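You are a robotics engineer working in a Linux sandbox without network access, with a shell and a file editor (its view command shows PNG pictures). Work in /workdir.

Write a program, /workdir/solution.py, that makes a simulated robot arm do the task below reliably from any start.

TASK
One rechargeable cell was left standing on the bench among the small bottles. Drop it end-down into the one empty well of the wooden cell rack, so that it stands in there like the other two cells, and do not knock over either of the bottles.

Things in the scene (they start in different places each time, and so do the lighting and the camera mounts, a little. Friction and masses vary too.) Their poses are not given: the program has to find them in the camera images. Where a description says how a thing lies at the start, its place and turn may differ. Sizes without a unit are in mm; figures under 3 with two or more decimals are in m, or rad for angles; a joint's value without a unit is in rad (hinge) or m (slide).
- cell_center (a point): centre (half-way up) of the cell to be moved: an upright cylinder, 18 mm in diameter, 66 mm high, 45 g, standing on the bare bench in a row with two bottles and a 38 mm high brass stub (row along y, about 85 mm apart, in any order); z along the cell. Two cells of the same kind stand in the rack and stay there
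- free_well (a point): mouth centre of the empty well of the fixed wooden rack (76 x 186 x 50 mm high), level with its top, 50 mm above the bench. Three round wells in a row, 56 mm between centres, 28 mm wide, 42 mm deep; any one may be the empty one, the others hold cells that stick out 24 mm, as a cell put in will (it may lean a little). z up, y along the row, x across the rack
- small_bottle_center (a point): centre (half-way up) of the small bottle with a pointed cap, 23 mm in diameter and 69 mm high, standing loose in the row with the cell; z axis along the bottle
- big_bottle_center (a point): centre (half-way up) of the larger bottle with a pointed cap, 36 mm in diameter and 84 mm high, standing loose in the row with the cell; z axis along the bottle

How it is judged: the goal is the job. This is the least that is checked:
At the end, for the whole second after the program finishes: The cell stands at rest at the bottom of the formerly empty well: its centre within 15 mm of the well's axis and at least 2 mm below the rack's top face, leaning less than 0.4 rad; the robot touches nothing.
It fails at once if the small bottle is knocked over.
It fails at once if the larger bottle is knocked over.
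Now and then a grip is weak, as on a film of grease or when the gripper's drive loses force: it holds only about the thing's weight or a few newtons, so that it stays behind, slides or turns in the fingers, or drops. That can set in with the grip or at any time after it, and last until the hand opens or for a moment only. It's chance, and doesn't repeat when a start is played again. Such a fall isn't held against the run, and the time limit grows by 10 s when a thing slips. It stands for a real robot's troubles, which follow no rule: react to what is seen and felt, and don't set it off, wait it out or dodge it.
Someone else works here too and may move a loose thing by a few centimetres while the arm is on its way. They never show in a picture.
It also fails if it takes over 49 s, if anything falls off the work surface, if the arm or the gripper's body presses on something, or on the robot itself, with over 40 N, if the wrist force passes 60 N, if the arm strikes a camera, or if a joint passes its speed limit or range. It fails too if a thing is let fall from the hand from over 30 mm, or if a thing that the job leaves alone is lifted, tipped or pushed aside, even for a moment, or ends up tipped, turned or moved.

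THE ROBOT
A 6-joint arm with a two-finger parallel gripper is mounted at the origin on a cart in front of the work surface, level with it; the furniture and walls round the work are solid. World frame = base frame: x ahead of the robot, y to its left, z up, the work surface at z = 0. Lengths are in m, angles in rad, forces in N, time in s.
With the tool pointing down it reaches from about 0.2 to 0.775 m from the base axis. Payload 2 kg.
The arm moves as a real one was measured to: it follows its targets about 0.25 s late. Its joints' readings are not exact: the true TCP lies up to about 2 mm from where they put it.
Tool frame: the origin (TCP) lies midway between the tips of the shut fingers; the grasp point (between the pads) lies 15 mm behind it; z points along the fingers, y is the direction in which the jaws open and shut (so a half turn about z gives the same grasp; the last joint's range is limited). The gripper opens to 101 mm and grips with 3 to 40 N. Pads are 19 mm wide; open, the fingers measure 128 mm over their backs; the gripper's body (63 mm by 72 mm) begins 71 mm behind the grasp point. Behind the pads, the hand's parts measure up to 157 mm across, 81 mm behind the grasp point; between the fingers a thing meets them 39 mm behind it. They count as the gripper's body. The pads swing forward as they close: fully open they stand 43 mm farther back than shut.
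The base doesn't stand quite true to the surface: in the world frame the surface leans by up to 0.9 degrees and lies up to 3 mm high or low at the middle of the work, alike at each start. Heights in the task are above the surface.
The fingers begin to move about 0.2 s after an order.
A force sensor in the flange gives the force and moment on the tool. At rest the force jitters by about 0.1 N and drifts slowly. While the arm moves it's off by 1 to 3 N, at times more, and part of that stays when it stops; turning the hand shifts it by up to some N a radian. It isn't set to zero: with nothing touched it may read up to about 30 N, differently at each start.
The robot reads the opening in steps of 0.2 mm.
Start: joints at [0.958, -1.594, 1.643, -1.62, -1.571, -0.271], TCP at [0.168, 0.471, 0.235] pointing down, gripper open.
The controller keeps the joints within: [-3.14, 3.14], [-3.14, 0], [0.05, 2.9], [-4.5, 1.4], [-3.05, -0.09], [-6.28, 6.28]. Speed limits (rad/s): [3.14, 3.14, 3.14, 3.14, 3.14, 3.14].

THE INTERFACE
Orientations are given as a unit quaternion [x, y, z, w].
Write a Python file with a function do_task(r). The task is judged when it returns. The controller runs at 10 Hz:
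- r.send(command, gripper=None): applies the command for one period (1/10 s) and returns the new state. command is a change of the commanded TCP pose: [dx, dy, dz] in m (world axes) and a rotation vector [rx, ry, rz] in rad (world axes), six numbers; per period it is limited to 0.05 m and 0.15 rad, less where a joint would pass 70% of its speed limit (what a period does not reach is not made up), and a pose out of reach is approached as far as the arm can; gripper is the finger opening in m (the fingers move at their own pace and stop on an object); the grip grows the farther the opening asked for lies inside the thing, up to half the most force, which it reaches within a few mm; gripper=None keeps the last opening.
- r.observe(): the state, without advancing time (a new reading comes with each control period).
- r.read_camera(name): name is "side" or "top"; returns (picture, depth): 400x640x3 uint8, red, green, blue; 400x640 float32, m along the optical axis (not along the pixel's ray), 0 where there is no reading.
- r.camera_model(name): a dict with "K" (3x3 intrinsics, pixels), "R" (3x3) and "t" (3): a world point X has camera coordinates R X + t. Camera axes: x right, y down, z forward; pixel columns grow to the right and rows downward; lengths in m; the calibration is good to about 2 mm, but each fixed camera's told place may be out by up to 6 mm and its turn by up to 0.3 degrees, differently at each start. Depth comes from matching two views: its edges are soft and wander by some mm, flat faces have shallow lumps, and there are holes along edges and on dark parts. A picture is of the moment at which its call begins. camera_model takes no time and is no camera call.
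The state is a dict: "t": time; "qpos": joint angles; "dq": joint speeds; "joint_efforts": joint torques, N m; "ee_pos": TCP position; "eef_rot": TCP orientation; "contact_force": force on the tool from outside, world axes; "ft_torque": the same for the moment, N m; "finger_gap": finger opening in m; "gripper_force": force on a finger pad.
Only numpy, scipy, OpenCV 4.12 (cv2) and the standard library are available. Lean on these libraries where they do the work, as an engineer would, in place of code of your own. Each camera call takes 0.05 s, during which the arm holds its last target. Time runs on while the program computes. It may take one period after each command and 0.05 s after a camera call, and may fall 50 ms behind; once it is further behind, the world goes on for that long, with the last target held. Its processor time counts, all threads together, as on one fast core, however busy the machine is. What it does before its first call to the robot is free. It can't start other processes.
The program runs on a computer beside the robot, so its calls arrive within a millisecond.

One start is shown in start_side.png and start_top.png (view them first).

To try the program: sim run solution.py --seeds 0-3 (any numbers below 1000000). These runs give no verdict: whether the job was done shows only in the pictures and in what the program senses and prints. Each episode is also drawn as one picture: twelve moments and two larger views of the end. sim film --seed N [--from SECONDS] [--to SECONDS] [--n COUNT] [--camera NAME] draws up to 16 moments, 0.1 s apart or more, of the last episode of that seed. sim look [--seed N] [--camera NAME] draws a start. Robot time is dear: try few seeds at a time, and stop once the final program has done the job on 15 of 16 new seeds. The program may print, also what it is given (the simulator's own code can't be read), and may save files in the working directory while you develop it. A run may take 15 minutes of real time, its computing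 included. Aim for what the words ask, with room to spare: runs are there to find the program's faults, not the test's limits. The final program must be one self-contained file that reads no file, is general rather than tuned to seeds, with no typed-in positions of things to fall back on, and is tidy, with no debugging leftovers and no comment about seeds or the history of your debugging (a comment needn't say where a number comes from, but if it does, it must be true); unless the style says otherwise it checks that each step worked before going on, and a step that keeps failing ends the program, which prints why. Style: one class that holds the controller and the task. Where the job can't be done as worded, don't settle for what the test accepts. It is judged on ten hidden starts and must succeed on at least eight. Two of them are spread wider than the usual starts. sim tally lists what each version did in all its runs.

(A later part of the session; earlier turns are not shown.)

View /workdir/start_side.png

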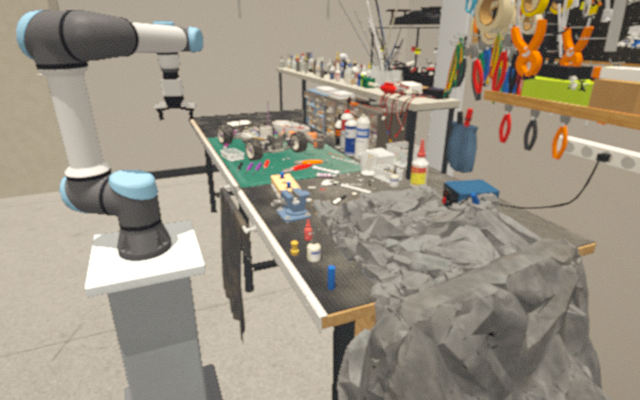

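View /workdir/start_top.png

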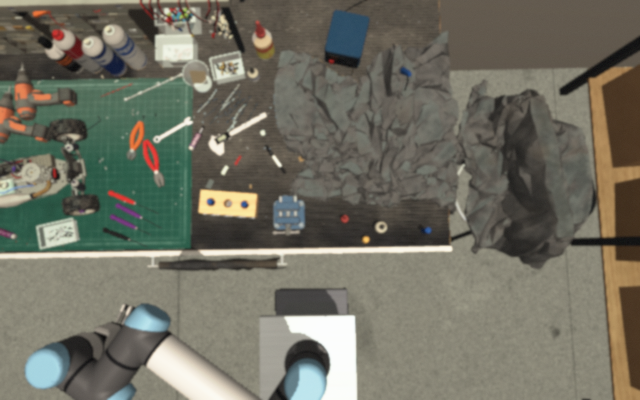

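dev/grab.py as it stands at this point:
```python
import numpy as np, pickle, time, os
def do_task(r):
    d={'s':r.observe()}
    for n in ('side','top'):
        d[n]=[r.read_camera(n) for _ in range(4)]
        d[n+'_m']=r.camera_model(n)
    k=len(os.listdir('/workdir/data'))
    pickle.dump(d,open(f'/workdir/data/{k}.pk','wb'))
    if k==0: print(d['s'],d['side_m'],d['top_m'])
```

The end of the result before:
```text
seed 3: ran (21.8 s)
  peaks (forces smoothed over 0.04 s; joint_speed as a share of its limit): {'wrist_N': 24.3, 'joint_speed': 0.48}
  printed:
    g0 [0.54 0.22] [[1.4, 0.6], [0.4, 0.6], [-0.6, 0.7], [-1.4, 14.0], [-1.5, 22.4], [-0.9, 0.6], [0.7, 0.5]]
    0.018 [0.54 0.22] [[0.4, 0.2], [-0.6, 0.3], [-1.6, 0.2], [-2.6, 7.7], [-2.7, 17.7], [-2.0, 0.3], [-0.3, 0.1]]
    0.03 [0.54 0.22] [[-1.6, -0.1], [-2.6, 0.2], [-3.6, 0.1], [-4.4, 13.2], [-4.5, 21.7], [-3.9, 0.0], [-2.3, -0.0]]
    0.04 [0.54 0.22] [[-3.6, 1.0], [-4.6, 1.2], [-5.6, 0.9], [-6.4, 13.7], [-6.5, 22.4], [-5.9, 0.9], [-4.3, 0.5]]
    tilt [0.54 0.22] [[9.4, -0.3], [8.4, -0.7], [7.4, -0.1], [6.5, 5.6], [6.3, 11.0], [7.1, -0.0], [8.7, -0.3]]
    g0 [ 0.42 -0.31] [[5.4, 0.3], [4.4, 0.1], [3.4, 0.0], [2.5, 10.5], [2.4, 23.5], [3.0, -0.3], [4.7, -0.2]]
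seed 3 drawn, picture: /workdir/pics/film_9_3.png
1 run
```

```bash
cd /workdir; cat > solution.py <<'E'
"""Put the loose cell into the empty well of the rack.

The top camera finds the cell and the well; its pose is corrected on the way by
sighting the round cap on the robot's wrist.  The side camera watches the grasp
and measures how the cell sits in the fingers.  A cell that slips is looked for
again and picked up as it is found, standing or lying.
"""
from types import SimpleNamespace

import cv2
import numpy as np
from scipy import ndimage
from scipy.optimize import least_squares
from scipy.spatial.transform import Rotation

UP = np.array([0.0, 0.0, 1.0])

# The things (m).
CELL_LENGTH, CELL_RADIUS = 0.066, 0.009
RACK_HALF, RACK_HEIGHT = np.array([0.093, 0.038]), 0.050
WELL_PITCH, WELL_RADIUS, WELL_DEPTH = 0.056, 0.014, 0.042
SEATED_TOP = RACK_HEIGHT - WELL_DEPTH + CELL_LENGTH
CELL_BLUE = 0.28                    # least blueness of a cell

# The robot (m).
CAP_HEIGHT, CAP_RADIUS = 0.391, 0.034   # flat top of the wrist, above the TCP
TOOL_LENGTH, WRIST_LINK, SHOULDER_OFFSET, SHOULDER_HEIGHT = 0.333, 0.100, 0.134, 0.163
PAD_HALF_WIDTH = 0.0105
PAD_RETREAT = ([0.0, 0.018, 0.030, 0.040], [0.0, 0.0013, 0.003, 0.005])  # by opening

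# The motions (m, m/s, N).
OPENINGS = (0.040, 0.030)
GRIP_DEPTH = 0.027                  # finger tips below the cell's upper end
TRAVEL_HEIGHT, HOVER_HEIGHT = 0.15, 0.11
LOOKOUT_X, LOOKOUT_Y = 0.29, 0.18   # from here on the arm hides none of the bench
FAST, SLOW, FEELING = 0.30, 0.08, 0.008
CONTACT = 4.0
MAX_TRIES = 5


class CellTask:
    """The arm's controller, its perception and the steps of the task."""

    def __init__(self, robot):
        self.robot = robot
        self.state = robot.observe()
        self.position = np.array(self.state["ee_pos"])              # commanded pose
        self.rotation = Rotation.from_quat(self.state["eef_rot"])
        self.opening = OPENINGS[0]
        self.told_top = self.camera("top")
        self.top, self.side = self.camera("top"), self.camera("side")
        self.cap_sightings = []
        self.plane = np.zeros(3)        # bench height: at the origin, slope in x and y
        self.first_view = self.rack = self.known_blue = None
        self.obstacles = np.zeros((0, 3))

    # ------------------------------------------------------------------ task

    def run(self):
        self.survey()
        where = self.find_cell(self.first_view).centre
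        failures = []
        while True:
            cell = self.locate(where)
            if cell.seated:
                self.say("the cell stands in the well")
                return
            if len(failures) >= MAX_TRIES:
                raise RuntimeError("no try worked: " + "; ".join(failures))
            try:
                held = self.pick(cell)
                self.carry(held)
                self.insert(held)
                failures.append("the cell was not in the well after letting go")
            except InterruptedError as trouble:
                self.say(trouble)
                failures.append(str(trouble))
            where = self.position
            self.withdraw()

    def survey(self):
        """First look: the bench, the rack and the blue things that are not the cell."""
        self.first_view = self.look("top", 3)
        self.calibrate(self.first_view)
        cell = self.find_cell(self.first_view)
        pixels = np.indices(self.first_view.blue.shape)[::-1].transpose(1, 2, 0)
        apart = np.linalg.norm(pixels - self.project(self.top, cell.centre), axis=-1) > 12
        self.known_blue = ndimage.binary_dilation((self.first_view.blue > CELL_BLUE) & apart)

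    def locate(self, near):
        """Stand clear of the bench and find the cell once it is at rest."""
        y = np.copysign(np.clip(abs(near[1]), LOOKOUT_Y, 0.35), near[1])
        self.move([LOOKOUT_X, y, max(TRAVEL_HEIGHT, self.position[2])],
                  self.nearest_turn(self.hand_rotation(self.jaw_angle(), 0.0)))
        self.settle()
        self.calibrate(self.look("top", 1))
        last = None
        for _ in range(15):
            view = self.look("top", 2)
            cell = self.find_cell(view)
            if last is not None and np.linalg.norm((cell.centre - last.centre)[:2]) < 0.0012:
                self.map_obstacles(view, cell)
                return cell
            last = cell
            self.wait(2)
        raise RuntimeError("the cell does not come to rest")

    def pick(self, cell):
        """Grip the cell and lift it a little; returns its pose in the hand."""
        before = self.look("side", 2)
        grasp = self.plan_grasp(cell)
        self.say(f"going for the {'standing' if cell.standing else 'lying'} cell at "
                 f"{np.round(cell.centre, 3)}, {grasp.room * 1000:.0f} mm of room")
        self.opening = grasp.opening
        self.move([*grasp.position[:2], self.position[2]], grasp.rotation)
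        self.move([*grasp.position[:2], max(HOVER_HEIGHT, grasp.position[2] + 0.06)], speed=0.15)
        self.settle()
        self.check_unmoved(before, cell)

        touched = self.contact_guard()

        def watch():
            self.check_unmoved(before, cell)
            return touched()

        stop_short = 0.0 if cell.standing else 0.008
        if self.move(grasp.position + stop_short * UP, speed=SLOW, guard=watch) \
                or self.settle(watch):
            raise InterruptedError("the fingers met something on the way down")
        if not cell.standing:
            self.rest_on_support(cell, grasp)
        self.close()
        held = self.in_hand(cell)
        if cell.standing:
            self.test_lift(held, before, cell)
        return held

    def rest_on_support(self, cell, grasp):
        """Feel for what the cell lies on, and back off by the swing of the closing pads."""
        if not self.creep(0.022, FEELING, self.contact_guard()):
            raise InterruptedError("felt nothing under the lying cell")
        swing = np.interp(self.opening, *PAD_RETREAT) * -grasp.rotation.apply(UP)[2]
        self.move(self.position + (swing + 0.0015) * UP, speed=SLOW)
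        self.settle()
        cell.centre[2] += self.position[2] - grasp.position[2]

    def close(self):
        self.opening = 0.0
        for _ in range(15):
            gap = self.state["finger_gap"]
            self.wait(1)
            if gap < 0.024 and abs(self.state["finger_gap"] - gap) < 0.0005:
                break
        if not self.holding():
            raise InterruptedError("the fingers did not close on the cell")

    def test_lift(self, held, before, cell):
        """Lift by less than the depth of the grip and see that the cell comes along."""
        rise = 0.016
        shift = self.side_shift(before, [self.cell_ends(cell)])
        self.move(self.position + rise * UP, speed=SLOW)
        self.settle()
        self.check_holding()
        seen = self.measure_held(held, self.look("side", 1), shift, before)
        if seen is not None and seen.slide > 0.55 * rise:
            self.move(self.position - (rise - min(seen.slide, rise)) * UP, speed=SLOW)
            self.settle()
            raise InterruptedError("the cell slid in the fingers at the lift")

    def carry(self, held):
        """Bring the cell upright over the well, clear of all that lies on the way."""
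        rotation = self.plan_insertion(held)
        goal = self.rack.well - rotation.apply(held.bottom)
        way = self.segment_distance(self.obstacles[:, :2], self.position[:2], goal[:2]) < 0.06
        floor = max(0.11, self.obstacles[way, 2].max(initial=0.0) + 0.02)
        goal[2] = floor + np.linalg.norm(held.bottom)
        background = self.look("side", 1)
        self.move([*self.position[:2], goal[2]], speed=0.15, guard=self.check_holding)
        if abs(held.axis[2]) < 0.9:     # a tilted hand swings through the vertical
            upright = self.nearest_turn(self.hand_rotation(self.jaw_angle(), 0.0))
            self.move(self.position, upright, guard=self.check_holding)
        self.move(goal, rotation, guard=self.check_holding)
        self.settle(self.check_holding)
        self.calibrate(self.look("top", 1))
        self.straighten(held, background)

    def straighten(self, held, background):
        """Measure the cell in the fingers against the rack's cells; turn it upright."""
        shift = self.side_shift(background, self.rack.cells)
        for _ in range(3):
            seen = self.measure_held(held, self.look("side", 2), shift, background)
            self.check_holding()
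            if seen is None:
                self.say("the held cell cannot be made out; going by the grasp")
                return
            held.bottom, held.axis = seen.bottom, seen.axis
            lean = np.cross(self.rotation.apply(held.axis), UP)
            if np.linalg.norm(lean) < 0.12:
                return
            rotation = Rotation.align_vectors(UP, self.rotation.apply(held.axis))[0] * self.rotation
            end = self.position + self.rotation.apply(held.bottom)
            self.move(end - rotation.apply(held.bottom), rotation, guard=self.check_holding)
            self.settle(self.check_holding)

    def insert(self, held):
        """Lower the cell into the well, trying round it if it meets the rim, and let go."""
        mouth = self.rack.well - self.rotation.apply(held.bottom)
        pad_corner = PAD_HALF_WIDTH * abs(self.rotation.apply([1, 0, 0])[2])
        lowest = max(self.rack.well[2] + pad_corner + 0.005, mouth[2] - WELL_DEPTH + 0.004)
        along = self.rotation.apply([0, 1, 0])
        across = np.cross(along, UP)
        for a, b in [(0, 0), (1, 0), (-1, 0), (0, 1), (0, -1), (1, 1), (-1, -1), (1, -1), (-1, 1)]:
            entry = mouth + 0.0055 * (a * along + b * across)
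            if self.position[2] > mouth[2] + 0.03:
                self.move(entry + 0.03 * UP, speed=0.12, guard=self.check_holding)
            self.move(entry + 0.008 * UP, speed=SLOW, guard=self.check_holding)
            self.settle(self.check_holding)
            touched = self.contact_guard()
            if not self.creep(0.018, 0.014, touched):
                self.creep(self.position[2] - lowest, 0.025, touched)
                self.settle(touched)
            if mouth[2] - self.position[2] > 0.014:
                self.opening = OPENINGS[0]
                self.wait(7)
                return
            self.check_holding()
            self.say("the cell met the rim")
            self.move([*self.position[:2], mouth[2] + 0.008], speed=SLOW)
        self.opening = OPENINGS[0]
        raise InterruptedError("the cell would not go into the well")

    def withdraw(self):
        """Open the hand and raise it straight up."""
        if self.opening == 0.0:
            self.opening = OPENINGS[1]
            self.wait(5)
        self.move([*self.position[:2], max(TRAVEL_HEIGHT, self.position[2])], speed=0.15)

    def holding(self):
        return 0.012 < self.state["finger_gap"] < 0.024

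    def check_holding(self):
        if self.state["finger_gap"] < 0.012:
            raise InterruptedError("the cell slipped out of the fingers")

    def say(self, message):
        print(f"{self.state['t']:5.1f} s: {message}")

    # -------------------------------------------------------------- planning

    def plan_grasp(self, cell):
        """The hand pose and opening that leave the most room round the fingers."""
        tip = cell.centre + (CELL_LENGTH / 2 - GRIP_DEPTH) * UP
        options = []
        if cell.standing:
            square_on = self.view_angle(tip) + np.pi / 2    # the side camera sees between the jaws
            for turn in np.linspace(-np.pi / 2, np.pi / 2, 12, endpoint=False):
                options.append((tip, self.hand_rotation(square_on + turn, 0.0), 0.003 * abs(turn)))
        else:
            # Tilted by about half a right angle here, and by the rest over the well.
            for down in (cell.axis, -cell.axis):
                for tilt in np.radians([45, 35, 55, 25]):
                    tip = cell.centre - (CELL_LENGTH / 2 - GRIP_DEPTH + 0.002) * down
                    tip[2] += PAD_HALF_WIDTH * np.sin(tilt) + 0.0015 - CELL_RADIUS
                    jaw = np.arctan2(down[1], down[0]) - np.pi / 2
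                    options.append((tip, self.hand_rotation(jaw, tilt),
                                    0.015 * abs(tilt - np.pi / 4)))
        near = self.obstacles[np.linalg.norm(self.obstacles[:, :2] - tip[:2], axis=1) < 0.25]
        grasps = []
        for position, rotation, cost in options:
            if self.reachable(position, rotation):
                for opening in OPENINGS:
                    room = self.room(near, position, rotation, opening)
                    score = min(room, 0.02) - cost - 0.6 * (OPENINGS[0] - opening)
                    grasps.append(SimpleNamespace(position=position, opening=opening, room=room,
                                                  rotation=self.nearest_turn(rotation),
                                                  score=score))
        if not grasps:
            raise RuntimeError("the cell is out of reach")
        best = max(grasps, key=lambda grasp: grasp.score)
        if best.room < -0.004:
            raise RuntimeError("there is no room for the fingers beside the cell")
        return best

    def plan_insertion(self, held):
        """A hand rotation with the cell upright and the jaws about in the side camera's line.

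        All the ways in which the cell can slide or turn then show in the picture.
        """
        upright = Rotation.align_vectors(UP, self.rotation.apply(held.axis))[0] * self.rotation
        square = self.view_angle(self.rack.well) - self.jaw_angle()
        for aside in (0.0, 0.35, -0.35, 0.7, -0.7):
            turns = [(square + aside + k * np.pi + np.pi) % (2 * np.pi) - np.pi for k in (0, 1)]
            for turn in sorted(turns, key=abs):
                rotation = Rotation.from_rotvec(turn * UP) * upright
                if all(self.reachable(self.rack.well + z * UP, rotation) for z in (0.0, 0.12)):
                    return rotation
        raise RuntimeError("the well is out of reach")

    @staticmethod
    def reachable(position, rotation):
        """Whether the wrist stays within reach, off the base and off its singularity."""
        pointing = rotation.apply(UP)
        wrist = position - TOOL_LENGTH * pointing
        radius = np.hypot(*wrist[:2])
        if radius < 0.24:
            return False
        pan = np.arctan2(wrist[1], wrist[0]) - np.arcsin(SHOULDER_OFFSET / radius)
        ahead = np.array([np.cos(pan), np.sin(pan), 0.0])
        link = np.cross(pointing, np.cross(UP, ahead))
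        if np.linalg.norm(link) < 0.5:
            return False
        forearm_end = wrist - WRIST_LINK * link / np.linalg.norm(link)
        out = forearm_end @ ahead
        return out > 0.19 and np.hypot(out, forearm_end[2] - SHOULDER_HEIGHT) < 0.78

    @staticmethod
    def hand_boxes(opening):
        """Fingers, linkage, body and wrist as (low corner, high corner) in the tool frame."""
        half = opening / 2
        return np.array([[[-0.010, -half - 0.014, -0.032], [0.010, half + 0.014, 0.0]],
                         [[-0.015, -half - 0.034, -0.090], [0.015, half + 0.034, -0.030]],
                         [[-0.032, -0.038, -0.200], [0.032, 0.038, -0.086]],
                         [[-0.045, -0.045, -0.400], [0.045, 0.045, -0.200]]])

    def room(self, points, position, rotation, opening):
        """Least distance from the hand to the points, on its way straight down."""
        least = 0.05
        for above in (0.0, 0.015, 0.03, 0.05):
            local = (points - position - above * UP) @ rotation.as_matrix()
            for low, high in self.hand_boxes(opening):
                outside = np.maximum(low - local, local - high).max(axis=1)
                least = outside.min(initial=least)
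        return least

    @staticmethod
    def hand_rotation(jaw_angle, tilt):
        """Jaws along the given bearing; the hand tilted from the vertical about them."""
        return Rotation.from_euler("ZYX", [jaw_angle + np.pi / 2, -tilt, np.pi])

    def nearest_turn(self, rotation):
        """Of the two hand rotations that give the same grasp, the one nearer the present."""
        return min((rotation, rotation * Rotation.from_rotvec(np.pi * UP)),
                   key=lambda option: (option * self.rotation.inv()).magnitude())

    def jaw_angle(self):
        jaw = self.rotation.apply([0, 1, 0])
        return np.arctan2(jaw[1], jaw[0])

    def view_angle(self, point):
        line = point - self.side.centre
        return np.arctan2(line[1], line[0])

    def in_hand(self, cell):
        """The gripped cell's lower end and upward axis in the tool frame."""
        axis = self.rotation.inv().apply(cell.axis)
        axis *= -np.sign(axis[2])
        bottom = self.rotation.inv().apply(cell.centre - self.position) - CELL_LENGTH / 2 * axis
        bottom[1] = 0.0
        return SimpleNamespace(bottom=bottom, axis=axis)

    # ---------------------------------------------------------------- motion

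    def step(self, position, rotation):
        turn = (rotation * self.rotation.inv()).as_rotvec()
        self.state = self.robot.send(np.r_[position - self.position, turn], self.opening)
        self.position, self.rotation = position, rotation

    def wait(self, periods):
        for _ in range(periods):
            self.step(self.position, self.rotation)

    def move(self, goal, rotation=None, speed=FAST, guard=None):
        """Move in a straight line, easing in and out; True if the guard stopped it."""
        start, start_rotation = self.position, self.rotation
        way = np.asarray(goal) - start
        turn = np.zeros(3) if rotation is None else (rotation * start_rotation.inv()).as_rotvec()
        seconds = max(np.linalg.norm(way) / speed, np.linalg.norm(turn) / 0.85)
        if seconds < 0.005:
            return False
        for share in np.linspace(0, 1, int(seconds * 10) + 4)[1:]:
            share = share * share * (3 - 2 * share)
            self.step(start + share * way, Rotation.from_rotvec(share * turn) * start_rotation)
            if guard and guard():
                return True
        return False

    def creep(self, distance, speed, guard):
        """Go down at an even speed; True if the guard stopped it."""
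        periods = max(1, round(distance / speed * 10))
        for _ in range(periods):
            self.step(self.position - distance / periods * UP, self.rotation)
            if guard():
                return True
        return False

    def settle(self, guard=None):
        """Wait for the arm to reach its target; True if the guard fired meanwhile."""
        for _ in range(10):
            self.wait(1)
            if guard and guard():
                return True
            reached = Rotation.from_quat(self.state["eef_rot"])
            if np.linalg.norm(self.state["ee_pos"] - self.position) < 0.0006 \
                    and (reached * self.rotation.inv()).magnitude() < 0.004:
                return False
        self.position, self.rotation = np.array(self.state["ee_pos"]), reached
        return False

    def contact_guard(self):
        """A guard for going down: on contact it takes back the lead of the target."""
        rest = np.array(self.state["contact_force"])

        def touched():
            force = self.state["contact_force"] - rest
            if force[2] < CONTACT and np.hypot(*force[:2]) < 3 * CONTACT:
                return False
            height = self.state["ee_pos"][2]
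            self.step(np.r_[self.position[:2], height + 0.003], self.rotation)
            self.step(np.r_[self.position[:2], height + 0.0003], self.rotation)
            return True
        return touched

    # --------------------------------------------------------------- cameras

    def camera(self, name):
        model = self.robot.camera_model(name)
        turn = np.array(model["R"])
        return SimpleNamespace(K=np.array(model["K"]), R=turn, centre=-turn.T @ model["t"])

    def look(self, name, frames):
        """White-balanced picture, blueness and depth, averaged over some frames."""
        pictures, depths = zip(*[self.robot.read_camera(name) for _ in range(frames)])
        picture = np.mean(pictures, axis=0, dtype=np.float32)
        depth = np.sum(depths, axis=0) / np.maximum(np.count_nonzero(depths, axis=0), 1)
        sample = picture[::6, ::6].reshape(-1, 3)
        grey = sample[np.ptp(sample, axis=1) < 0.3 * sample.max(axis=1)].mean(axis=0)
        picture *= grey.mean() / grey
        red, green, blue = cv2.split(picture)
        return SimpleNamespace(picture=picture, depth=depth,
                               blue=(blue - np.maximum(red, green)) / (blue + 20))

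    @staticmethod
    def project(camera, points):
        image = (points - camera.centre) @ camera.R.T @ camera.K.T
        return image[..., :2] / image[..., 2:]

    @staticmethod
    def rays(camera, pixels):
        """World directions of the pixels, of unit length along the optical axis."""
        pixels = np.concatenate([pixels, np.ones_like(pixels[..., :1])], axis=-1)
        return pixels @ (np.linalg.inv(camera.K).T @ camera.R)

    def at_height(self, pixels, z):
        """Where the top camera's pixels meet the level z."""
        rays = self.rays(self.top, np.asarray(pixels, float))
        return self.top.centre + rays * (z - self.top.centre[2]) / rays[..., 2:]

    def over_bench(self, pixels, height):
        """Where the top camera's pixels meet the given height over the bench."""
        level = np.mean(self.bench(self.at_height(pixels, height)))
        return self.at_height(pixels, level + height)

    def bench(self, points):
        return self.plane[0] + points[..., :2] @ self.plane[1:]

    def cloud(self, view):
        """World point of each top pixel, its height over the bench, and the work area."""
        pixels = np.indices(view.depth.shape, dtype=float)[::-1].transpose(1, 2, 0)
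        points = self.top.centre + self.rays(self.top, pixels) * view.depth[..., None]
        height = points[..., 2] - self.bench(points)
        area = (view.depth > 0) & (height > -0.03) & (height < 0.14) & (points[..., 0] > 0.25) \
            & (np.hypot(points[..., 0], points[..., 1]) < 0.85)
        return points, height, area

    # ------------------------------------------------------------ top camera

    def calibrate(self, view):
        """Correct the top camera by one more sighting of the cap; refit bench and rack."""
        sighting = self.sight_cap(view)
        if sighting is not None:
            self.cap_sightings.append(sighting)
        told = self.told_top

        def corrected(x):
            return SimpleNamespace(K=told.K, R=told.R @ Rotation.from_rotvec(x[:3]).as_matrix(),
                                   centre=told.centre + x[3:])

        def misfit(x):
            camera = corrected(x)
            terms = [x[:3] / 0.002, x[3:] / 0.004]
            for point, pixel, depth in self.cap_sightings:
                terms.append((self.project(camera, point) - pixel) / 0.4)
                terms.append([((point - camera.centre) @ camera.R[2] - depth) / 0.003])
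            return np.concatenate(terms)

        self.top = corrected(least_squares(misfit, np.zeros(6), x_scale=0.003).x)
        points, height, area = self.cloud(self.first_view)
        flat = points[area & (abs(height) < 0.025)][::20]
        self.plane = least_squares(lambda x: x[0] + flat[:, :2] @ x[1:] - flat[:, 2], self.plane,
                                   loss="cauchy", f_scale=0.002).x
        self.rack = self.find_rack(self.first_view, height, area)

    def sight_cap(self, view):
        """(world point, pixel, depth) of the wrist's flat top, if it shows as a clean disc."""
        if Rotation.from_quat(self.state["eef_rot"]).apply(UP)[2] > -0.999:
            return None
        point = self.state["ee_pos"] - CAP_HEIGHT * Rotation.from_quat(self.state["eef_rot"]).apply(UP)
        angles = np.linspace(0, 2 * np.pi, 48, endpoint=False)
        spokes = np.stack([np.cos(angles), np.sin(angles), 0 * angles], axis=1)
        radii = np.linspace(0, 1.7 * CAP_RADIUS, 200)
        pixels = self.project(self.top, point + spokes[:, None] * radii[:, None])
        where = [pixels[..., 1], pixels[..., 0]]
        light = ndimage.map_coordinates(view.picture[..., 2], where, order=1, cval=np.nan)
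        edge = np.argmax(light < 0.8 * np.median(light[:, :40]), axis=1)
        rim = (spokes * radii[edge, None])[edge > 0]
        depths = ndimage.map_coordinates(view.depth, where, order=0)[:, :60]
        if len(rim) < 30 or not depths.any():
            return None
        fit = least_squares(lambda x: np.linalg.norm(rim[:, :2] - x[:2], axis=1) - x[2],
                            [0, 0, CAP_RADIUS], loss="soft_l1", f_scale=0.0004)
        if abs(fit.x[2] - CAP_RADIUS) > 0.003 or np.median(abs(fit.fun)) > 0.0008:
            return None
        return point, self.project(self.top, point + [*fit.x[:2], 0]), np.median(depths[depths > 0])

    def find_rack(self, view, height, area):
        """Fit the outline of the rack's top and the empty well's mouth."""
        red, green, blue = cv2.split(view.picture)
        wood = (red > 1.12 * blue) & (green > 1.05 * blue) & (green > 0.7 * red) & (red > 110)
        labels, count = ndimage.label(wood & area & (abs(height - RACK_HEIGHT) < 0.015))
        sizes = np.bincount(labels.ravel(), minlength=2)[1:]
        if sizes.max() < 400:
            raise RuntimeError("the rack is not to be seen")
        face = labels == sizes.argmax() + 1
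        rows, columns = ndimage.find_objects(face.astype(np.uint8))[0]
        corner = np.maximum([columns.start - 8, rows.start - 8], 0)
        patch = green[corner[1]:rows.stop + 8, corner[0]:columns.stop + 8]
        zoom = 4
        patch = cv2.resize(patch, None, fx=zoom, fy=zoom, interpolation=cv2.INTER_CUBIC)
        bright = (patch > 0.85 * np.median(green[face])).astype(np.uint8)
        contours, _ = cv2.findContours(bright, cv2.RETR_LIST, cv2.CHAIN_APPROX_NONE)
        contours = [self.over_bench((c[:, 0] + 0.5) / zoom - 0.5 + corner, RACK_HEIGHT)
                    for c in sorted(contours, key=cv2.contourArea, reverse=True)]
        outline, edges = contours[0], np.concatenate(contours)
        middle, sides, degrees = cv2.minAreaRect(outline[:, :2].astype(np.float32))
        guess = np.r_[middle, np.radians(degrees + 90 * (sides[0] < sides[1])), 0.001]

        def wells(x):
            return np.r_[x[:2], outline[0, 2]] \
                + np.outer([-1, 0, 1], [np.cos(x[2]), np.sin(x[2]), 0]) * WELL_PITCH

        peak = ndimage.maximum_filter(view.blue, 5)
        spots = self.project(self.top, wells(guess) + 0.015 * UP).round().astype(int)
        filled = peak[spots[:, 1], spots[:, 0]] > 0.6 * CELL_BLUE
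        if filled.sum() != 2:
            raise RuntimeError("the rack does not show exactly one empty well")
        empty = filled.argmin()
        mouth = edges[np.linalg.norm(edges - wells(guess)[empty], axis=1) < WELL_RADIUS + 0.009]

        def misfit(x):      # x[3]: how far the blur eats into the bright face
            local = Rotation.from_rotvec(-x[2] * UP).apply(outline - wells(x)[1])[:, :2]
            return np.r_[(abs(local) - RACK_HALF).max(axis=1) + x[3],
                         np.linalg.norm(mouth - wells(x)[empty], axis=1) - WELL_RADIUS - x[3]]

        pose = least_squares(misfit, guess, loss="soft_l1", f_scale=0.0007).x
        return SimpleNamespace(
            well=wells(pose)[empty], centre=wells(pose)[1], frame=Rotation.from_rotvec(pose[2] * UP),
            cells=[(well, well + (SEATED_TOP - RACK_HEIGHT) * UP) for well in wells(pose)[filled]])

    def find_cell(self, view):
        """The loose cell: standing, lying, or seated in the well."""
        _, height, area = self.cloud(view)
        blue = (view.blue > CELL_BLUE) & ndimage.binary_closing(area, iterations=2)
        if self.known_blue is not None:
            blue &= ~self.known_blue
        labels, count = ndimage.label(ndimage.binary_closing(blue, iterations=2))
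        found = []
        for label, box in enumerate(ndimage.find_objects(labels), 1):
            rows, columns = np.nonzero(labels[box] == label)
            rows, columns = rows + box[0].start, columns + box[1].start
            heights = height[rows, columns][area[rows, columns]]
            if 6 <= len(rows) <= 220 and len(heights):
                cell = self.cell_pose(view, rows, columns, np.percentile(heights, 85))
                at_start = cell.standing and abs(cell.support) < 0.01 and cell.top > 0.03
                if self.known_blue is not None or at_start and cell.top < 0.085:
                    found.append((len(rows), cell))
        if not found:
            raise RuntimeError("the cell is not to be seen")
        return max(found, key=lambda item: item[0])[1]

    def cell_pose(self, view, rows, columns, top):
        """Pose of a cell from its blue pixels and the measured height of its top."""
        pixels = np.stack([columns, rows], axis=1)
        points = self.over_bench(pixels, top)
        spread, axes = np.linalg.eigh(np.cov(points[:, :2].T))
        on_rack = np.all(abs(self.rack.frame.inv().apply(points.mean(axis=0) - self.rack.centre)[:2])
                         < RACK_HALF)
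        standing = np.sqrt(12 * spread[1]) < 0.72 * CELL_LENGTH
        support, seated = RACK_HEIGHT * on_rack, False
        if standing:
            excess = view.picture[rows, columns, 2] - view.picture[rows, columns, :2].max(axis=1)
            lid = np.average(pixels, axis=0, weights=np.maximum(excess - 0.6 * excess.max(), 0))
            off_well = np.linalg.norm((self.over_bench(lid, SEATED_TOP) - self.rack.well)[:2])
            seated = off_well < 0.016 and top < SEATED_TOP + 0.015
            centre = self.over_bench(lid, support + CELL_LENGTH) - CELL_LENGTH / 2 * UP
            axis = UP
        else:
            if not on_rack and top > 0.03:
                support = top - 2 * CELL_RADIUS
            points = self.over_bench(pixels, support + CELL_RADIUS)
            centre, axis = points.mean(axis=0), np.r_[axes[:, 1], 0]
            along = (points - centre) @ axis
            centre += (along.min() + along.max()) / 2 * axis
        return SimpleNamespace(centre=centre, axis=axis, standing=standing, seated=seated,
                               support=support, top=top)

    @staticmethod
    def cell_ends(cell):
        return cell.centre - CELL_LENGTH / 2 * cell.axis, cell.centre + CELL_LENGTH / 2 * cell.axis

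    def map_obstacles(self, view, cell):
        """Points of all that stands higher than the cell's support, except the cell."""
        points, height, area = self.cloud(view)
        points = points[area & (height > cell.support + 0.014)]
        low, high = self.cell_ends(cell)
        points = points[self.segment_distance(points[:, :2], low[:2], high[:2]) > 0.019]
        # Depth rounds off slender tips, so all is taken as a little higher than seen.
        points[:, 2] += 0.01
        self.obstacles = np.concatenate([points, points * [1, 1, 0.5]])

    @staticmethod
    def segment_distance(points, start, end):
        line = end - start
        share = np.clip((points - start) @ line / max(line @ line, 1e-12), 0, 1)
        return np.linalg.norm(points - start - share[..., None] * line, axis=-1)

    # ----------------------------------------------------------- side camera

    def window(self, point, reach):
        """Slices and pixel coordinates of the side picture within reach of a point."""
        half = reach * self.side.K[0, 0] / np.linalg.norm(point - self.side.centre)
        middle = self.project(self.side, point)
        low = np.clip(middle - half, 0, [638, 398]).astype(int)
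        high = np.clip(middle + half, low + 2, [640, 400]).astype(int)
        box = np.s_[low[1]:high[1], low[0]:high[0]]
        return box, np.mgrid[box][::-1].transpose(1, 2, 0).astype(float)

    def covered(self, pixels, boxes, shift, margin):
        """Which of a window's pixels the given boxes of the hand cover."""
        mask = np.zeros(pixels.shape[:2], np.uint8)
        rotation = Rotation.from_quat(self.state["eef_rot"])
        for low, high in boxes:
            corners = np.stack(np.meshgrid(*zip(low - margin, high + margin)), axis=-1).reshape(-1, 3)
            spots = self.project(self.side, self.state["ee_pos"] + rotation.apply(corners))
            spots = (spots + shift - pixels[0, 0]).round().astype(np.int32)
            cv2.fillConvexPoly(mask, cv2.convexHull(spots), 1)
        return mask > 0

    def check_unmoved(self, before, cell):
        """Make sure that neither the cell nor a neighbour has been moved meanwhile."""
        view = self.look("side", 1)
        box, pixels = self.window(cell.centre, 0.09)
        free = ~self.covered(pixels, self.hand_boxes(self.opening), 0.0, 0.014)
        was, now = before.blue[box], view.blue[box]
        came = (now > CELL_BLUE + 0.05) & (ndimage.maximum_filter(was, 3) < CELL_BLUE - 0.08)
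        went = (was > CELL_BLUE + 0.05) & (ndimage.maximum_filter(now, 3) < CELL_BLUE - 0.15)
        brighter = view.picture[box] - ndimage.maximum_filter(before.picture[box], (3, 3, 1))
        if (came | free & (went | (brighter.max(axis=2) > 65))).sum() >= 8:
            raise InterruptedError("something near the cell has been moved")

    def silhouette(self, pixels, low, high):
        """Soft outline of a cell with the given ends in the side picture."""
        start, end = self.project(self.side, np.array([low, high]))
        sight = low - self.side.centre
        radius = CELL_RADIUS * self.side.K[0, 0] / (sight @ self.side.R[2])
        roundness = abs(sight @ (high - low)) / np.linalg.norm(sight) / np.linalg.norm(high - low)
        length = np.linalg.norm(end - start)
        unit = (end - start) / length
        offset = pixels - (start + end) / 2
        beside = abs(offset @ [-unit[1], unit[0]]) - radius
        beyond = abs(offset @ unit) - length / 2 - 0.8 * roundness * radius
        return 0.25 * (1 - np.tanh(beside)) * (1 - np.tanh(beyond))

    @staticmethod
    def cell_cover(view, box):
        return np.clip((view.blue[box] - 0.14) / 0.2, 0, 1)

    def side_shift(self, view, cells):
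        """The side camera's error, in pixels, near cells that the top camera has placed."""
        box, pixels = self.window(np.mean(cells, axis=(0, 1)), 0.06)
        cover = self.cell_cover(view, box)

        def misfit(shift):
            model = np.max([self.silhouette(pixels - shift, *ends) for ends in cells], axis=0)
            return np.r_[(model - cover).ravel(), 0.1 * shift]

        guesses = [np.array([u, v]) for u in range(-6, 7, 2) for v in range(-6, 7, 3)]
        return least_squares(misfit, min(guesses, key=lambda g: np.sum(misfit(g) ** 2)) + 0.01).x

    def measure_held(self, held, view, shift, background):
        """How the cell has slid and turned between the pads; None if too little of it shows."""
        def pose(x):
            turn = Rotation.from_rotvec([0, x[2], 0])
            bottom = turn.apply(held.bottom - x[1] * held.axis + x[0] * np.cross([0, 1, 0], held.axis))
            return bottom, turn.apply(held.axis)

        position, rotation = self.state["ee_pos"], Rotation.from_quat(self.state["eef_rot"])
        box, pixels = self.window(position + rotation.apply(held.bottom) / 2, 0.065)
        cover = self.cell_cover(view, box)
        near = np.sign(rotation.apply([0, 1, 0]) @ (self.side.centre - position))
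        finger = np.array([[[-0.010, min(near * 0.009, near * 0.022), -0.09],
                            [0.010, max(near * 0.009, near * 0.022), 0.0]]])
        usable = ~self.covered(pixels, finger, shift, 0.002)
        # Leave out what stands in front, and blue things behind, except the cell itself.
        depth = (position - self.side.centre) @ self.side.R[2]
        behind = background.depth[box] - depth
        usable &= ~ndimage.binary_dilation((background.depth[box] > 0) & (behind < -0.03))
        usable &= ~((background.blue[box] > 0.14) & (behind > 0.04))
        if cover[usable].sum() < 12:
            return None

        def misfit(x):
            bottom, axis = pose(x)
            low = position + rotation.apply(bottom)
            model = self.silhouette(pixels - shift, low, low + CELL_LENGTH * rotation.apply(axis))
            return np.r_[(model - cover)[usable], x / [0.006, 0.03, 0.25]]

        guesses = [np.array([0.0, slide, turn]) for slide in (0.0, 0.015)
                   for turn in (0.0, -0.3, 0.3, -0.7, 0.7)]
        x = least_squares(misfit, min(guesses, key=lambda g: np.sum(misfit(g) ** 2)),
                          x_scale=[0.003, 0.003, 0.1]).x
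        bottom, axis = pose(x)
        return SimpleNamespace(bottom=bottom, axis=axis, slide=x[1])


def do_task(r):
    task = CellTask(r)
    try:
        task.run()
    except RuntimeError as reason:
        task.say(f"giving up: {reason}")
E
cat > dev/off.py <<'E'
import sys,pickle,time,numpy as np
sys.path.insert(0,'/workdir')
from solution import *
np.set_printoptions(precision=4,suppress=True,linewidth=200)
class R:
    def __init__(s,d): s.d=d;s.i=0
    def observe(s): return s.d['s']
    def camera_model(s,n): return s.d[n+'_m']
    def read_camera(s,n): s.i+=1; return s.d[n][s.i%4]
for k in range(6):
    t=CellTask(R(pickle.load(open(f'data/{k}.pk','rb'))))
    t0=time.time();t.survey();t1=time.time()
    c=t.find_cell(t.first_view);t.map_obstacles(t.first_view,c);g=t.plan_grasp(c);t2=time.time()
    sv=t.look('side',2)
    print(k,len(t.cap_sightings),t.top.centre-t.told_top.centre,t.bench(np.array([[.54,.22],[.42,-.31]])),t.rack.well,c.centre,round(c.top,3),g.opening,round(g.room,3),t.side_shift(sv,t.rack.cells),t.side_shift(sv,[t.cell_ends(c)]),round(t1-t0,2),round(t2-t1,2))
o=t.obstacles;print(o[(abs(o[:,0]-.45)<.06)&(abs(o[:,1])<.1),2].max())
E
python3 dev/off.py
```

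```text
0 1 [-0.0023  0.     -0.001 ] [0.0004 0.0015] [0.4358 0.2117 0.0499] [ 0.4437 -0.1534  0.0341] 0.047 0.04 0.019 [-0.8073 -1.0128] [-0.6821 -0.873 ] 0.22 0.44
1 1 [ 0.002   0.0003 -0.0001] [0.0012 0.0017] [0.539  0.3419 0.051 ] [ 0.4611 -0.3913  0.0348] 0.051 0.04 0.01 [2.867  1.7907] [4.0323 3.2507] 0.22 0.43
2 1 [0.0006 0.005  0.0014] [-0.0005  0.0032] [0.4544 0.3277 0.0493] [ 0.4198 -0.2202  0.0356] 0.053 0.04 0.008 [0.9359 2.3331] [1.0137 2.8125] 0.16 0.36
3 1 [-0.0041  0.0005  0.0004] [-0.0014  0.0011] [0.548  0.1766 0.0485] [ 0.4617 -0.121   0.0332] 0.05 0.04 0.01 [-0.1027  0.6868] [0.5672 0.9082] 0.17 0.46
4 1 [-0.0006  0.0021  0.0043] [-0.0037 -0.0024] [0.5544 0.2716 0.046 ] [ 0.4418 -0.2148  0.0303] 0.055 0.04 0.02 [-1.2259 -2.0981] [-0.0136 -1.4123] 0.21 0.4
5 1 [0.0012 0.0001 0.005 ] [-0.0079 -0.0061] [0.5738 0.3003 0.0419] [ 0.4284 -0.314   0.0269] 0.059 0.04 0.009 [-0.0936 -1.0975] [ 2.1121 -1.1551] 0.21 0.38
0.09400350519784849
```

```bash
cd /workdir; python3 - <<'E'
s=open('solution.py').read()
def rep(a,b):
    global s
    assert s.count(a)==1,a
    s=s.replace(a,b)
rep('''        self.known_blue = ndimage.binary_dilation((self.first_view.blue > CELL_BLUE) & apart)
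''','''        self.known_blue = ndimage.maximum_filter(self.first_view.blue * apart, 3)
''')
rep("blue &= ~self.known_blue","blue &= view.blue > self.known_blue + 0.08")
rep("found.append((len(rows), cell))","found.append((np.sum(view.blue[rows, columns] - CELL_BLUE), cell))")
rep('''            return SimpleNamespace(K=told.K, R=told.R @ Rotation.from_rotvec(x[:3]).as_matrix(),
                                   centre=told.centre + x[3:])
''','''            return SimpleNamespace(K=told.K, R=told.R @ Rotation.from_rotvec(x[:3]).as_matrix(),
                                   centre=told.centre + x[3:6], depth_scale=1 + x[6])

        # The middle of the bare bench, in camera coordinates; it lies close to z = 0.
        points, height, area = self.cloud(self.first_view)
        bare = area & (abs(height) < 0.025)
        middle = np.median(points[bare], axis=0)
        middle = self.top.R @ (middle - self.top.centre) / self.top.depth_scale
''')
rep('''            terms = [x[:3] / 0.002, x[3:] / 0.004]
''','''            level = (camera.centre + camera.depth_scale * middle @ camera.R)[2]
            terms = [x[:3] / 0.002, x[3:6] / 0.004, [x[6] / 0.004, level / 0.002]]
''')
rep('''terms.append([((point - camera.centre) @ camera.R[2] - depth) / 0.003])''',
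'''distance = (point - camera.centre) @ camera.R[2]
                terms.append([(distance - camera.depth_scale * depth) / 0.003])''')
rep("np.zeros(6), x_scale","np.zeros(7), x_scale")
rep('''        points, height, area = self.cloud(self.first_view)
        flat = points[area & (abs(height) < 0.025)][::20]
''','''        points, height, area = self.cloud(self.first_view)
        flat = points[bare][::20]
''')
rep('''R=turn, centre=-turn.T @ model["t"])''','''R=turn, centre=-turn.T @ model["t"],
                               depth_scale=1.0)''')
rep('''        pixels = np.indices(view.depth.shape, dtype=float)[::-1].transpose(1, 2, 0)
        points = self.top.centre + self.rays(self.top, pixels) * view.depth[..., None]
''','''        depth = self.top.depth_scale * view.depth[..., None]
        points = self.top.centre + self.rays(self.top, PIXELS) * depth
''')
rep('''        pixels = np.indices(self.first_view.blue.shape)[::-1].transpose(1, 2, 0)
        apart = np.linalg.norm(pixels -''','''        apart = np.linalg.norm(PIXELS -''')
rep("np.mgrid[box][::-1].transpose(1, 2, 0).astype(float)","PIXELS[box]")
rep('''UP = np.array([0.0, 0.0, 1.0])
''','''UP = np.array([0.0, 0.0, 1.0])
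PIXELS = np.dstack(np.meshgrid(np.arange(640.0), np.arange(400.0)))     # (column, row)
''')
rep('''        points = points[area & (height > cell.support + 0.014)]
        low, high = self.cell_ends(cell)
        points = points[self.segment_distance(points[:, :2], low[:2], high[:2]) > 0.019]
''','''        raised = ndimage.binary_opening(area & (height > cell.support + 0.014), np.ones((2, 2)))
        ends = self.project(self.top, np.array(self.cell_ends(cell)))
        points = points[raised][self.segment_distance(PIXELS[raised], *ends) > 6.5]
''')
open('solution.py','w').write(s)
E
python3 dev/off.py
mkdir -p logs; cat > dev/w.py <<'E'
import sys,pickle,os,numpy as np
sys.path.insert(0,'/workdir')
from solution import *
np.set_printoptions(precision=4,suppress=True,linewidth=200)
class Rec:
    def __init__(s,r): s.r=r;s.log=[];s.pics=[]
    def observe(s): return s.r.observe()
    def camera_model(s,n): return s.r.camera_model(n)
    def send(s,c,g=None):
        x=s.r.send(c,g);s.log.append(x);return x
    def read_camera(s,n):
        x=s.r.read_camera(n);s.pics.append((n,s.log[-1] if s.log else s.r.observe(),x));return x
class T(CellTask):
    def measure_held(s,h,*a):
        m=super().measure_held(h,*a)
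        s.say(f'held {h.bottom} {h.axis} -> {m} shift {a[1]}');return m
    def calibrate(s,v):
        super().calibrate(v)
        s.say(f'cal n={len(s.cap_sightings)} well {s.rack.well} res {np.round([s.project(s.top,p)-q for p,q,_ in s.cap_sightings],2).tolist()}')
    def locate(s,n):
        c=super().locate(n); s.say(f'loc {c} offwell {c.centre-s.rack.well}');return c
    def close(s):
        f=s.state['contact_force'];super().close();s.say(f"closed {s.state['finger_gap']:.4f} {s.state['gripper_force']:.1f} dF {s.state['contact_force']-f}")
def run(r,cls):
    rec=Rec(r);t=cls(rec)
    try:t.run()
    except RuntimeError as e:t.say(f'giving up {e}')
    finally:
        name='%05d'%(abs(t.side.centre[0])*1e7%1e5);print('log',name)
        pickle.dump(dict(log=rec.log,pics=rec.pics,top=r.camera_model('top'),side=r.camera_model('side')),open(f'/workdir/logs/{name}.pk','wb'))
def do_task(r): run(r,T)
E
sim run dev/w.py --seeds 0-2
```

```text
0 1 [-0.0022 -0.0002 -0.0006] [-0.0002  0.0008] [0.436  0.2116 0.0495] [ 0.4439 -0.1537  0.0335] 0.047 0.04 0.02 [-0.8471 -1.1095] [-0.769  -1.1067] 0.51 0.63
1 1 [ 0.0021  0.0004 -0.0003] [0.     0.0005] [0.5391 0.3423 0.05  ] [ 0.461  -0.3915  0.0336] 0.051 0.04 0.027 [2.8803 1.5658] [4.0284 2.7979] 0.21 0.49
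2 1 [0.0007 0.0047 0.0018] [-0.0005  0.0032] [0.4546 0.3275 0.0493] [ 0.42   -0.2205  0.0356] 0.052 0.04 0.035 [0.8842 2.3125] [0.9258 2.7685] 0.16 0.38
3 1 [-0.0041  0.0004  0.0007] [-0.0008  0.0015] [0.5481 0.1764 0.0491] [ 0.4619 -0.1212  0.0337] 0.05 0.04 0.024 [-0.1398  0.8176] [0.5144 1.0454] 0.16 0.56
4 1 [-0.0008  0.0025  0.0038] [-0.001   0.0008] [0.5538 0.2711 0.0486] [ 0.4415 -0.214   0.0335] 0.055 0.04 0.021 [-1.1165 -1.5486] [ 0.2058 -0.3323] 0.19 0.55
5 1 [0.0007 0.0009 0.0042] [-0.0019  0.0004] [0.5727 0.2991 0.0478] [ 0.428  -0.312   0.0335] 0.058 0.04 0.022 [0.0488 0.1557] [2.4521 1.3099] 0.2 0.42
0.0997191387360301
seed 0: ran (23.43 s, 0.68 s of it while the program computed)
  peaks (forces smoothed over 0.04 s; joint_speed as a share of its limit): {'wrist_N': 1.5, 'joint_speed': 0.51}
  printed:
      0.0 s: cal n=1 well [0.5481 0.1764 0.0489] res [[-0.01, 0.07]]
      3.3 s: cal n=2 well [0.5505 0.1737 0.0487] res [[-0.23, 0.13], [0.29, -0.09]]
      3.7 s: loc namespace(centre=array([ 0.4641, -0.1253,  0.0331]), axis=array([0., 0., 1.]), standing=np.True_, seated=np.False_, support=np.float64(0.0), top=np.float64(0.05260265191507524)) offwell [-0.0865 -0.299  -0.0155]
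      3.7 s: going for the standing cell at [ 0.464 -0.125  0.033], 25 mm of room
      9.9 s: closed 0.0171 18.2 dF [-0.1086 -0.6173  1.4973]
     10.8 s: held [-0.     0.     0.039] [ 0. -0. -1.] -> namespace(bottom=array([ 0.0016, -0.    ,  0.0388]), axis=array([-0.051 , -0.    , -0.9987]), slide=np.float64(-0.0001589537199587798)) shift [-0.6488  0.507 ]
     13.8 s: cal n=3 well [0.5507 0.1741 0.0485] res [[-0.13, 0.05], [0.46, -0.02], [-0.32, 0.02]]
     13.8 s: held [-0.     0.     0.039] [ 0. -0. -1.] -> None shift [-0.7474  6.3191]
     13.8 s: the held cell cannot be made out; going by the grasp
     21.5 s: cal n=4 well [0.551  0.1742 0.0483] res [[-0.12, 0.15], [0.51, 0.06], [-0.3, 0.1], [-0.08, -0.29]]
     22.0 s: loc namespace(centre=array([0.5457, 0.1655, 0.0816]), axis=array([0., 0., 1.]), standing=np.True_, seated=np.True_, support=np.float64(0.05), top=np.float64(0.06705196042563381)) offwell [-0.0053 -0.0087  0.0333]
     22.0 s: the cell stands in the well
    log 67408
seed 1: ran (24.93 s, 0.58 s of it while the program computed)
  peaks (forces smoothed over 0.04 s; joint_speed as a share of its limit): {'wrist_N': 2.03, 'joint_speed': 0.57}
  printed:
      0.0 s: cal n=1 well [0.539  0.3423 0.0501] res [[-0.01, -0.04]]
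      3.8 s: cal n=2 well [0.5421 0.3373 0.0499] res [[-0.28, -0.15], [0.39, 0.08]]
      4.2 s: loc namespace(centre=array([ 0.4624, -0.4013,  0.0344]), axis=array([0., 0., 1.]), standing=np.True_, seated=np.False_, support=np.float64(0.0), top=np.float64(0.05254228223404806)) offwell [-0.0797 -0.7386 -0.0155]
      4.2 s: going for the standing cell at [ 0.462 -0.401  0.034], 27 mm of room
      9.7 s: closed 0.0171 17.5 dF [0.3931 0.2385 1.4684]
     10.6 s: held [-0.     0.     0.039] [ 0. -0. -1.] -> namespace(bottom=array([0.0031, 0.    , 0.0411]), axis=array([-0.0881, -0.    , -0.9961]), slide=np.float64(0.0021976520763720407)) shift [1.8005 1.1707]
     15.1 s: cal n=3 well [0.5423 0.3376 0.0494] res [[-0.13, -0.22], [0.47, 0.14], [-0.27, 0.0]]
     15.1 s: held [-0.     0.     0.039] [ 0. -0. -1.] -> None shift [1.1841 1.0616]
     15.1 s: the held cell cannot be made out; going by the grasp
     23.1 s: cal n=4 well [0.5425 0.3377 0.0492] res [[-0.06, -0.13], [0.51, 0.17], [-0.22, 0.08], [-0.17, -0.2]]
     23.5 s: loc namespace(centre=array([0.5383, 0.3246, 0.0822]), axis=array([0., 0., 1.]), standing=np.True_, seated=np.True_, support=np.float64(0.05), top=np.float64(0.06345404666380537)) offwell [-0.0042 -0.0131  0.033 ]
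     23.5 s: the cell stands in the well
    log 43057
seed 2: stopped at 25.51 s: the program stopped with an error, or used up its computing time (25.51 s, 0.76 s of it while the program computed)
  peaks (forces smoothed over 0.04 s; joint_speed as a share of its limit): {'wrist_N': 2.64, 'joint_speed': 0.51}; upsets: ['cell was moved 19 mm at 5.6 s']
  printed:
    Traceback (most recent call last):
      File "/workdir/dev/w.py", line 31, in do_task
        def do_task(r): run(r,T)
                        ~~~^^^^^
      File "/workdir/dev/w.py", line 30, in run
        pickle.dump(dict(log=rec.log,pics=rec.pics,top=r.camera_model('top'),side=r.camera_model('side')),open(f'/workdir/logs/{name}.pk','wb'))
        ~~~~~~~~~~~^^^^^^^^^^^^^^^^^^^^^^^^^^^^^^^^^^^^^^^^^^^^^^^^^^^^^^^^^^^^^^^^^^^^^^^^^^^^^^^^^^^^^^^^^^^^^^^^^^^^^^^^^^^^^^^^^^^^^^^^^^^^^
    OSError: [Errno 27] File too large
      0.0 s: cal n=1 well [0.436  0.2116 0.0494] res [[0.0, 0.04]]
      3.4 s: cal n=2 well [0.437  0.2085 0.0489] res [[-0.26, -0.09], [0.34, 0.12]]
      3.8 s: loc namespace(centre=array([ 0.4443, -0.1585,  0.0332]), axis=array([0., 0., 1.]), standing=np.True_, seated=np.False_, support=np.float64(0.0), top=np.float64(0.0461609972686882)) offwell [ 0.0073 -0.367  -0.0157]
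      3.8 s: going for the standing cell at [ 0.444 -0.159  0.033], 20 mm of room
      6.5 s: something near the cell has been moved
      8.5 s: cal n=3 well [0.437  0.2082 0.0487] res [[-0.3, -0.1], [0.15, 0.07], [0.27, 0.07]]
      8.9 s: loc namespace(centre=array([ 0.4602, -0.1668,  0.0331]), axis=array([0., 0., 1.]), standing=np.True_, seated=np.False_, support=np.float64(0.0), top=np.float64(0.04827748343899454)) offwell [ 0.0233 -0.375  -0.0156]
      8.9 s: going for the standing cell at [ 0.46  -0.167  0.033], 15 mm of room
     13.8 s: closed 0.0171 17.5 dF [-0.3807  0.3322  2.5213]
     14.7 s: held [-0.     0.     0.039] [ 0. -0. -1.] -> namespace(bottom=array([ 0.0007, -0.    ,  0.0376]), axis=array([ 0.0008, -0.    , -1.    ]), slide=np.float64(-0.0014064210752961096)) shift [-0.3503 -1.4785]
     17.9 s: cal n=4 well [0.4371 0.2084 0.0484] res [[-0.2, -0.15], [0.24, 0.09], [0.34, 0.1], [-0.3, 0.02]]
     17.9 s: held [-0.     0.     0.039] [ 0. -0. -1.] -> namespace(bottom=array([-0.0017, -0.    ,  0.0352]), axis=array([ 0.0546, -0.    , -0.9985]), slide=np.float64(-0.003734056425854299)) shift [-1.4061 -1.5849]
     25.1 s: cal n=5 well [0.4373 0.2086 0.048 ] res [[-0.14, -0.09], [0.29, 0.12], [0.39, 0.13], [-0.25, 0.07], [-0.22, -0.19]]
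     25.4 s: loc namespace(centre=array([0.4341, 0.1986, 0.0811]), axis=array([0., 0., 1.]), standing=np.True_, seated=np.True_, support=np.float64(0.05), top=np.float64(0.06533420467883455)) offwell [-0.0032 -0.0099  0.0331]
     25.4 s: the cell stands in the well
    log 93884
seed 0 drawn, picture: /workdir/pics/film_12_0.png
seed 1 drawn, picture: /workdir/pics/film_12_1.png
seed 2 drawn, picture: /workdir/pics/film_12_2.png
3 run
```

View /workdir/pics/film_12_1.png

```bash
cd /workdir; ls -la logs; cat > dev/cap.py <<'E'
import sys,pickle,time,glob,numpy as np
sys.path.insert(0,'/workdir')
import solution
from solution import *
np.set_printoptions(precision=2,suppress=True,linewidth=200)
class R:
    def __init__(s,d): s.d=d
    def observe(s): return s.s
    def camera_model(s,n): return s.d[n]
    def read_camera(s,n): return s.x
sets=[]
for f in glob.glob('logs/*')+['d2/0.pk']:
    try:d=pickle.load(open(f,'rb'))
    except Exception: continue
    pics=[('top',x['s'],x['top']) for x in d['shots']] if 'shots' in d else d['pics']
    r=R(d);r.s=pics[0][1];t=CellTask(r);S=[]
    for n,s,x in pics:
        if n!='top':continue
        if S and np.linalg.norm(S[-1][0][:2]-s['ee_pos'][:2])+abs(S[-1][0][2]-.391-s['ee_pos'][2])<.01:continue
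        r.x=x;t.state=s;o=t.sight_cap(t.look('top',1))
        if o:S.append(o)
        else: print('miss',s['ee_pos'])
    sets.append((t,S))
for dh in(-.006,-.003,0,.003,.006):
    tot=0
    for t,S in sets:
        told=t.told_top
        def mis(x):
            c=SimpleNamespace(K=told.K,R=told.R@Rotation.from_rotvec(x[:3]).as_matrix(),centre=told.centre+x[3:])
            return np.r_[x[:3]/.002,x[3:]/.004,np.concatenate([t.project(c,p+dh*UP)-q for p,q,_ in S])/.3]
        g=least_squares(mis,np.zeros(6),x_scale=.003);tot+=g.cost
        if dh==0: print(g.x*1e3);[print('  ',p*100,e*.3,(t.project(told,p)-q),((p-told.centre)@told.R[2]-dd)*1e3) for (p,q,dd),e in zip(S,g.fun[6:].reshape(-1,2))]
    print(dh,tot)
E
python3 dev/cap.py
```

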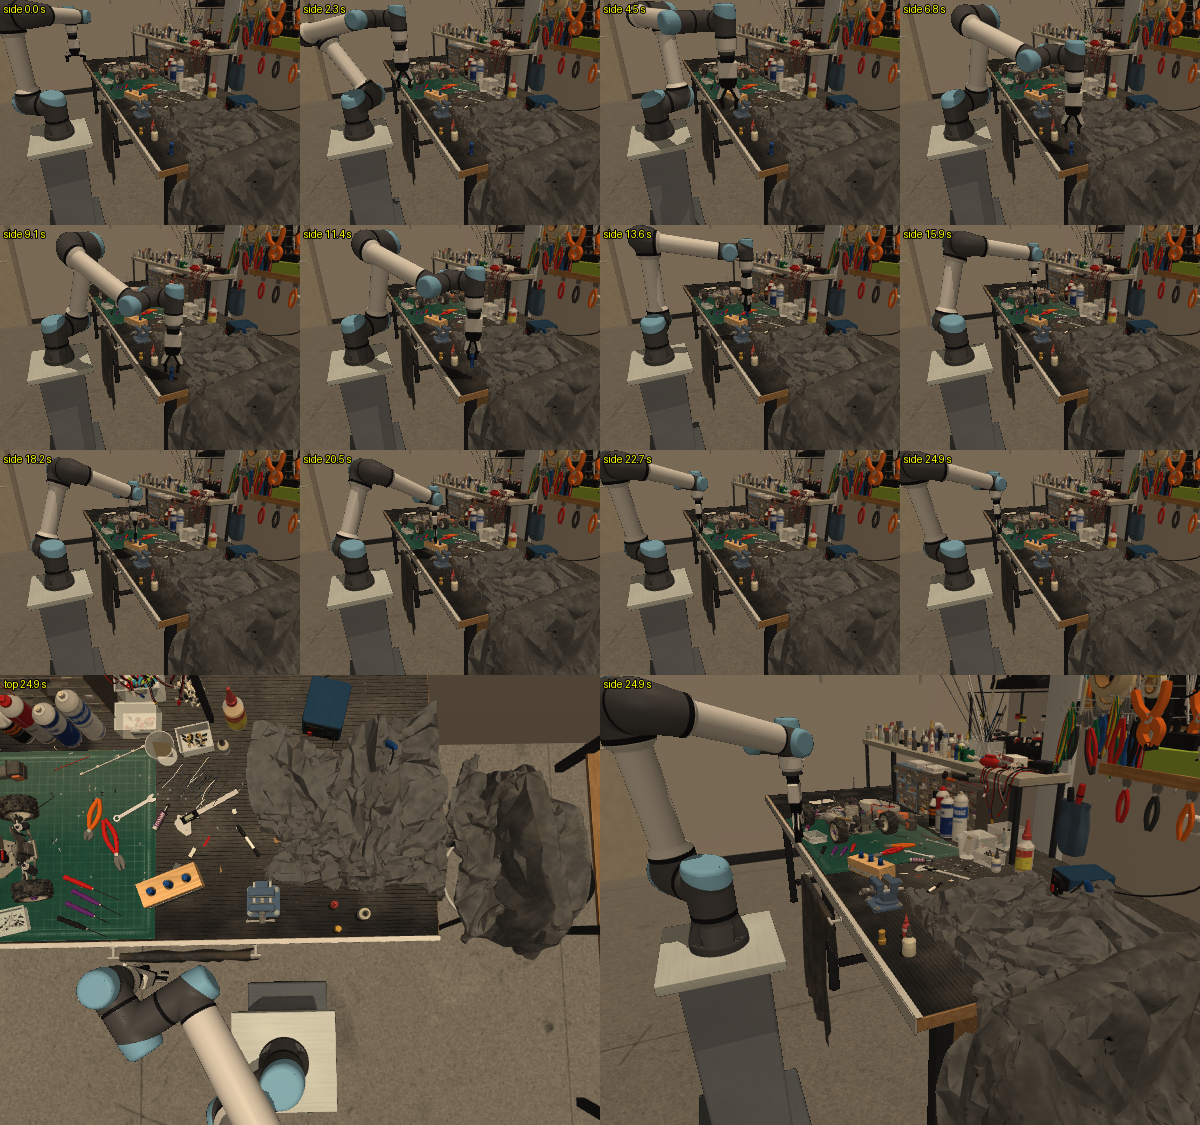

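```text
total 188264
drwxr-xr-x 2 agent agent     4096 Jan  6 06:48 .
drwxr-xr-x 7 agent agent     4096 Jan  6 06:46 ..
-rw-r--r-- 1 agent agent 62834790 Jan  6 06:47 43057.pk
-rw-r--r-- 1 agent agent 62826646 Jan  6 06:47 67408.pk
-rw-r--r-- 1 agent agent 67108864 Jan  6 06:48 93884.pk
-0.006 9.928183075183451
-0.003 11.879157454360312
[ 0.32 -0.15 -1.45 -2.48 -2.69  6.8 ]
   [16.76 47.11 62.6 ] [0.05 0.05] [-0.77  3.07] -0.2479411081781624
   [ 28.99 -17.94  62.6 ] [0.31 0.08] [2.81 1.87] -0.11877273991156567
   [55.05 17.34 55.21] [-0.28  0.19] [0.26 0.93] -1.7232260681599998
   [29.04 18.   54.1 ] [-0.09 -0.32] [0.6  1.51] -0.45861479793141147
[ 1.9   1.05  1.75  3.05 -4.26  9.9 ]
   [16.76 47.11 62.6 ] [ 0.06 -0.18] [-0.15 -1.49] 0.5368542044462687
   [ 28.99 -34.95  62.6 ] [0.27 0.12] [ 5.59 -1.13] -2.6032026127915664
   [54.21 33.68 58.64] [-0.18  0.21] [ 0.78 -3.06] -0.404245118172053
   [29.04 33.76 54.1 ] [-0.13 -0.18] [ 0.77 -2.02] -1.1598172409204022
[-1.07 -0.52  4.33  1.84 -0.98  6.66]
   [16.76 47.11 62.6 ] [-0.15 -0.14] [-3.1  -1.24] -1.049577452262418
   [44.99 22.01 59.1 ] [ 0.01 -0.05] [-0.82 -1.71] 0.45155785929995584
   [45.  22.  51.1] [-0.08 -0.04] [-0.78 -1.51] 0.3056603162336913
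   [42.    0.01 59.1 ] [ 0.16 -0.06] [ 0.15 -1.11] 0.2144622661187645
   [ 40.   -19.98  59.1 ] [0.07 0.03] [ 0.79 -0.48] 0.33840050150202305
   [ 40.   -20.    50.12] [0.03 0.  ] [ 0.58 -0.42] 0.5110968089203638
   [ 40.  -35.   50.1] [-0.2   0.21] [0.81 0.09] 1.7753702557448126
   [ 30.  -20.   50.1] [0.16 0.06] [ 0.52 -0.05] 1.0276089015581746
0 15.44948013122115
0.003 20.639154291581836
0.006 27.44818300129533
```

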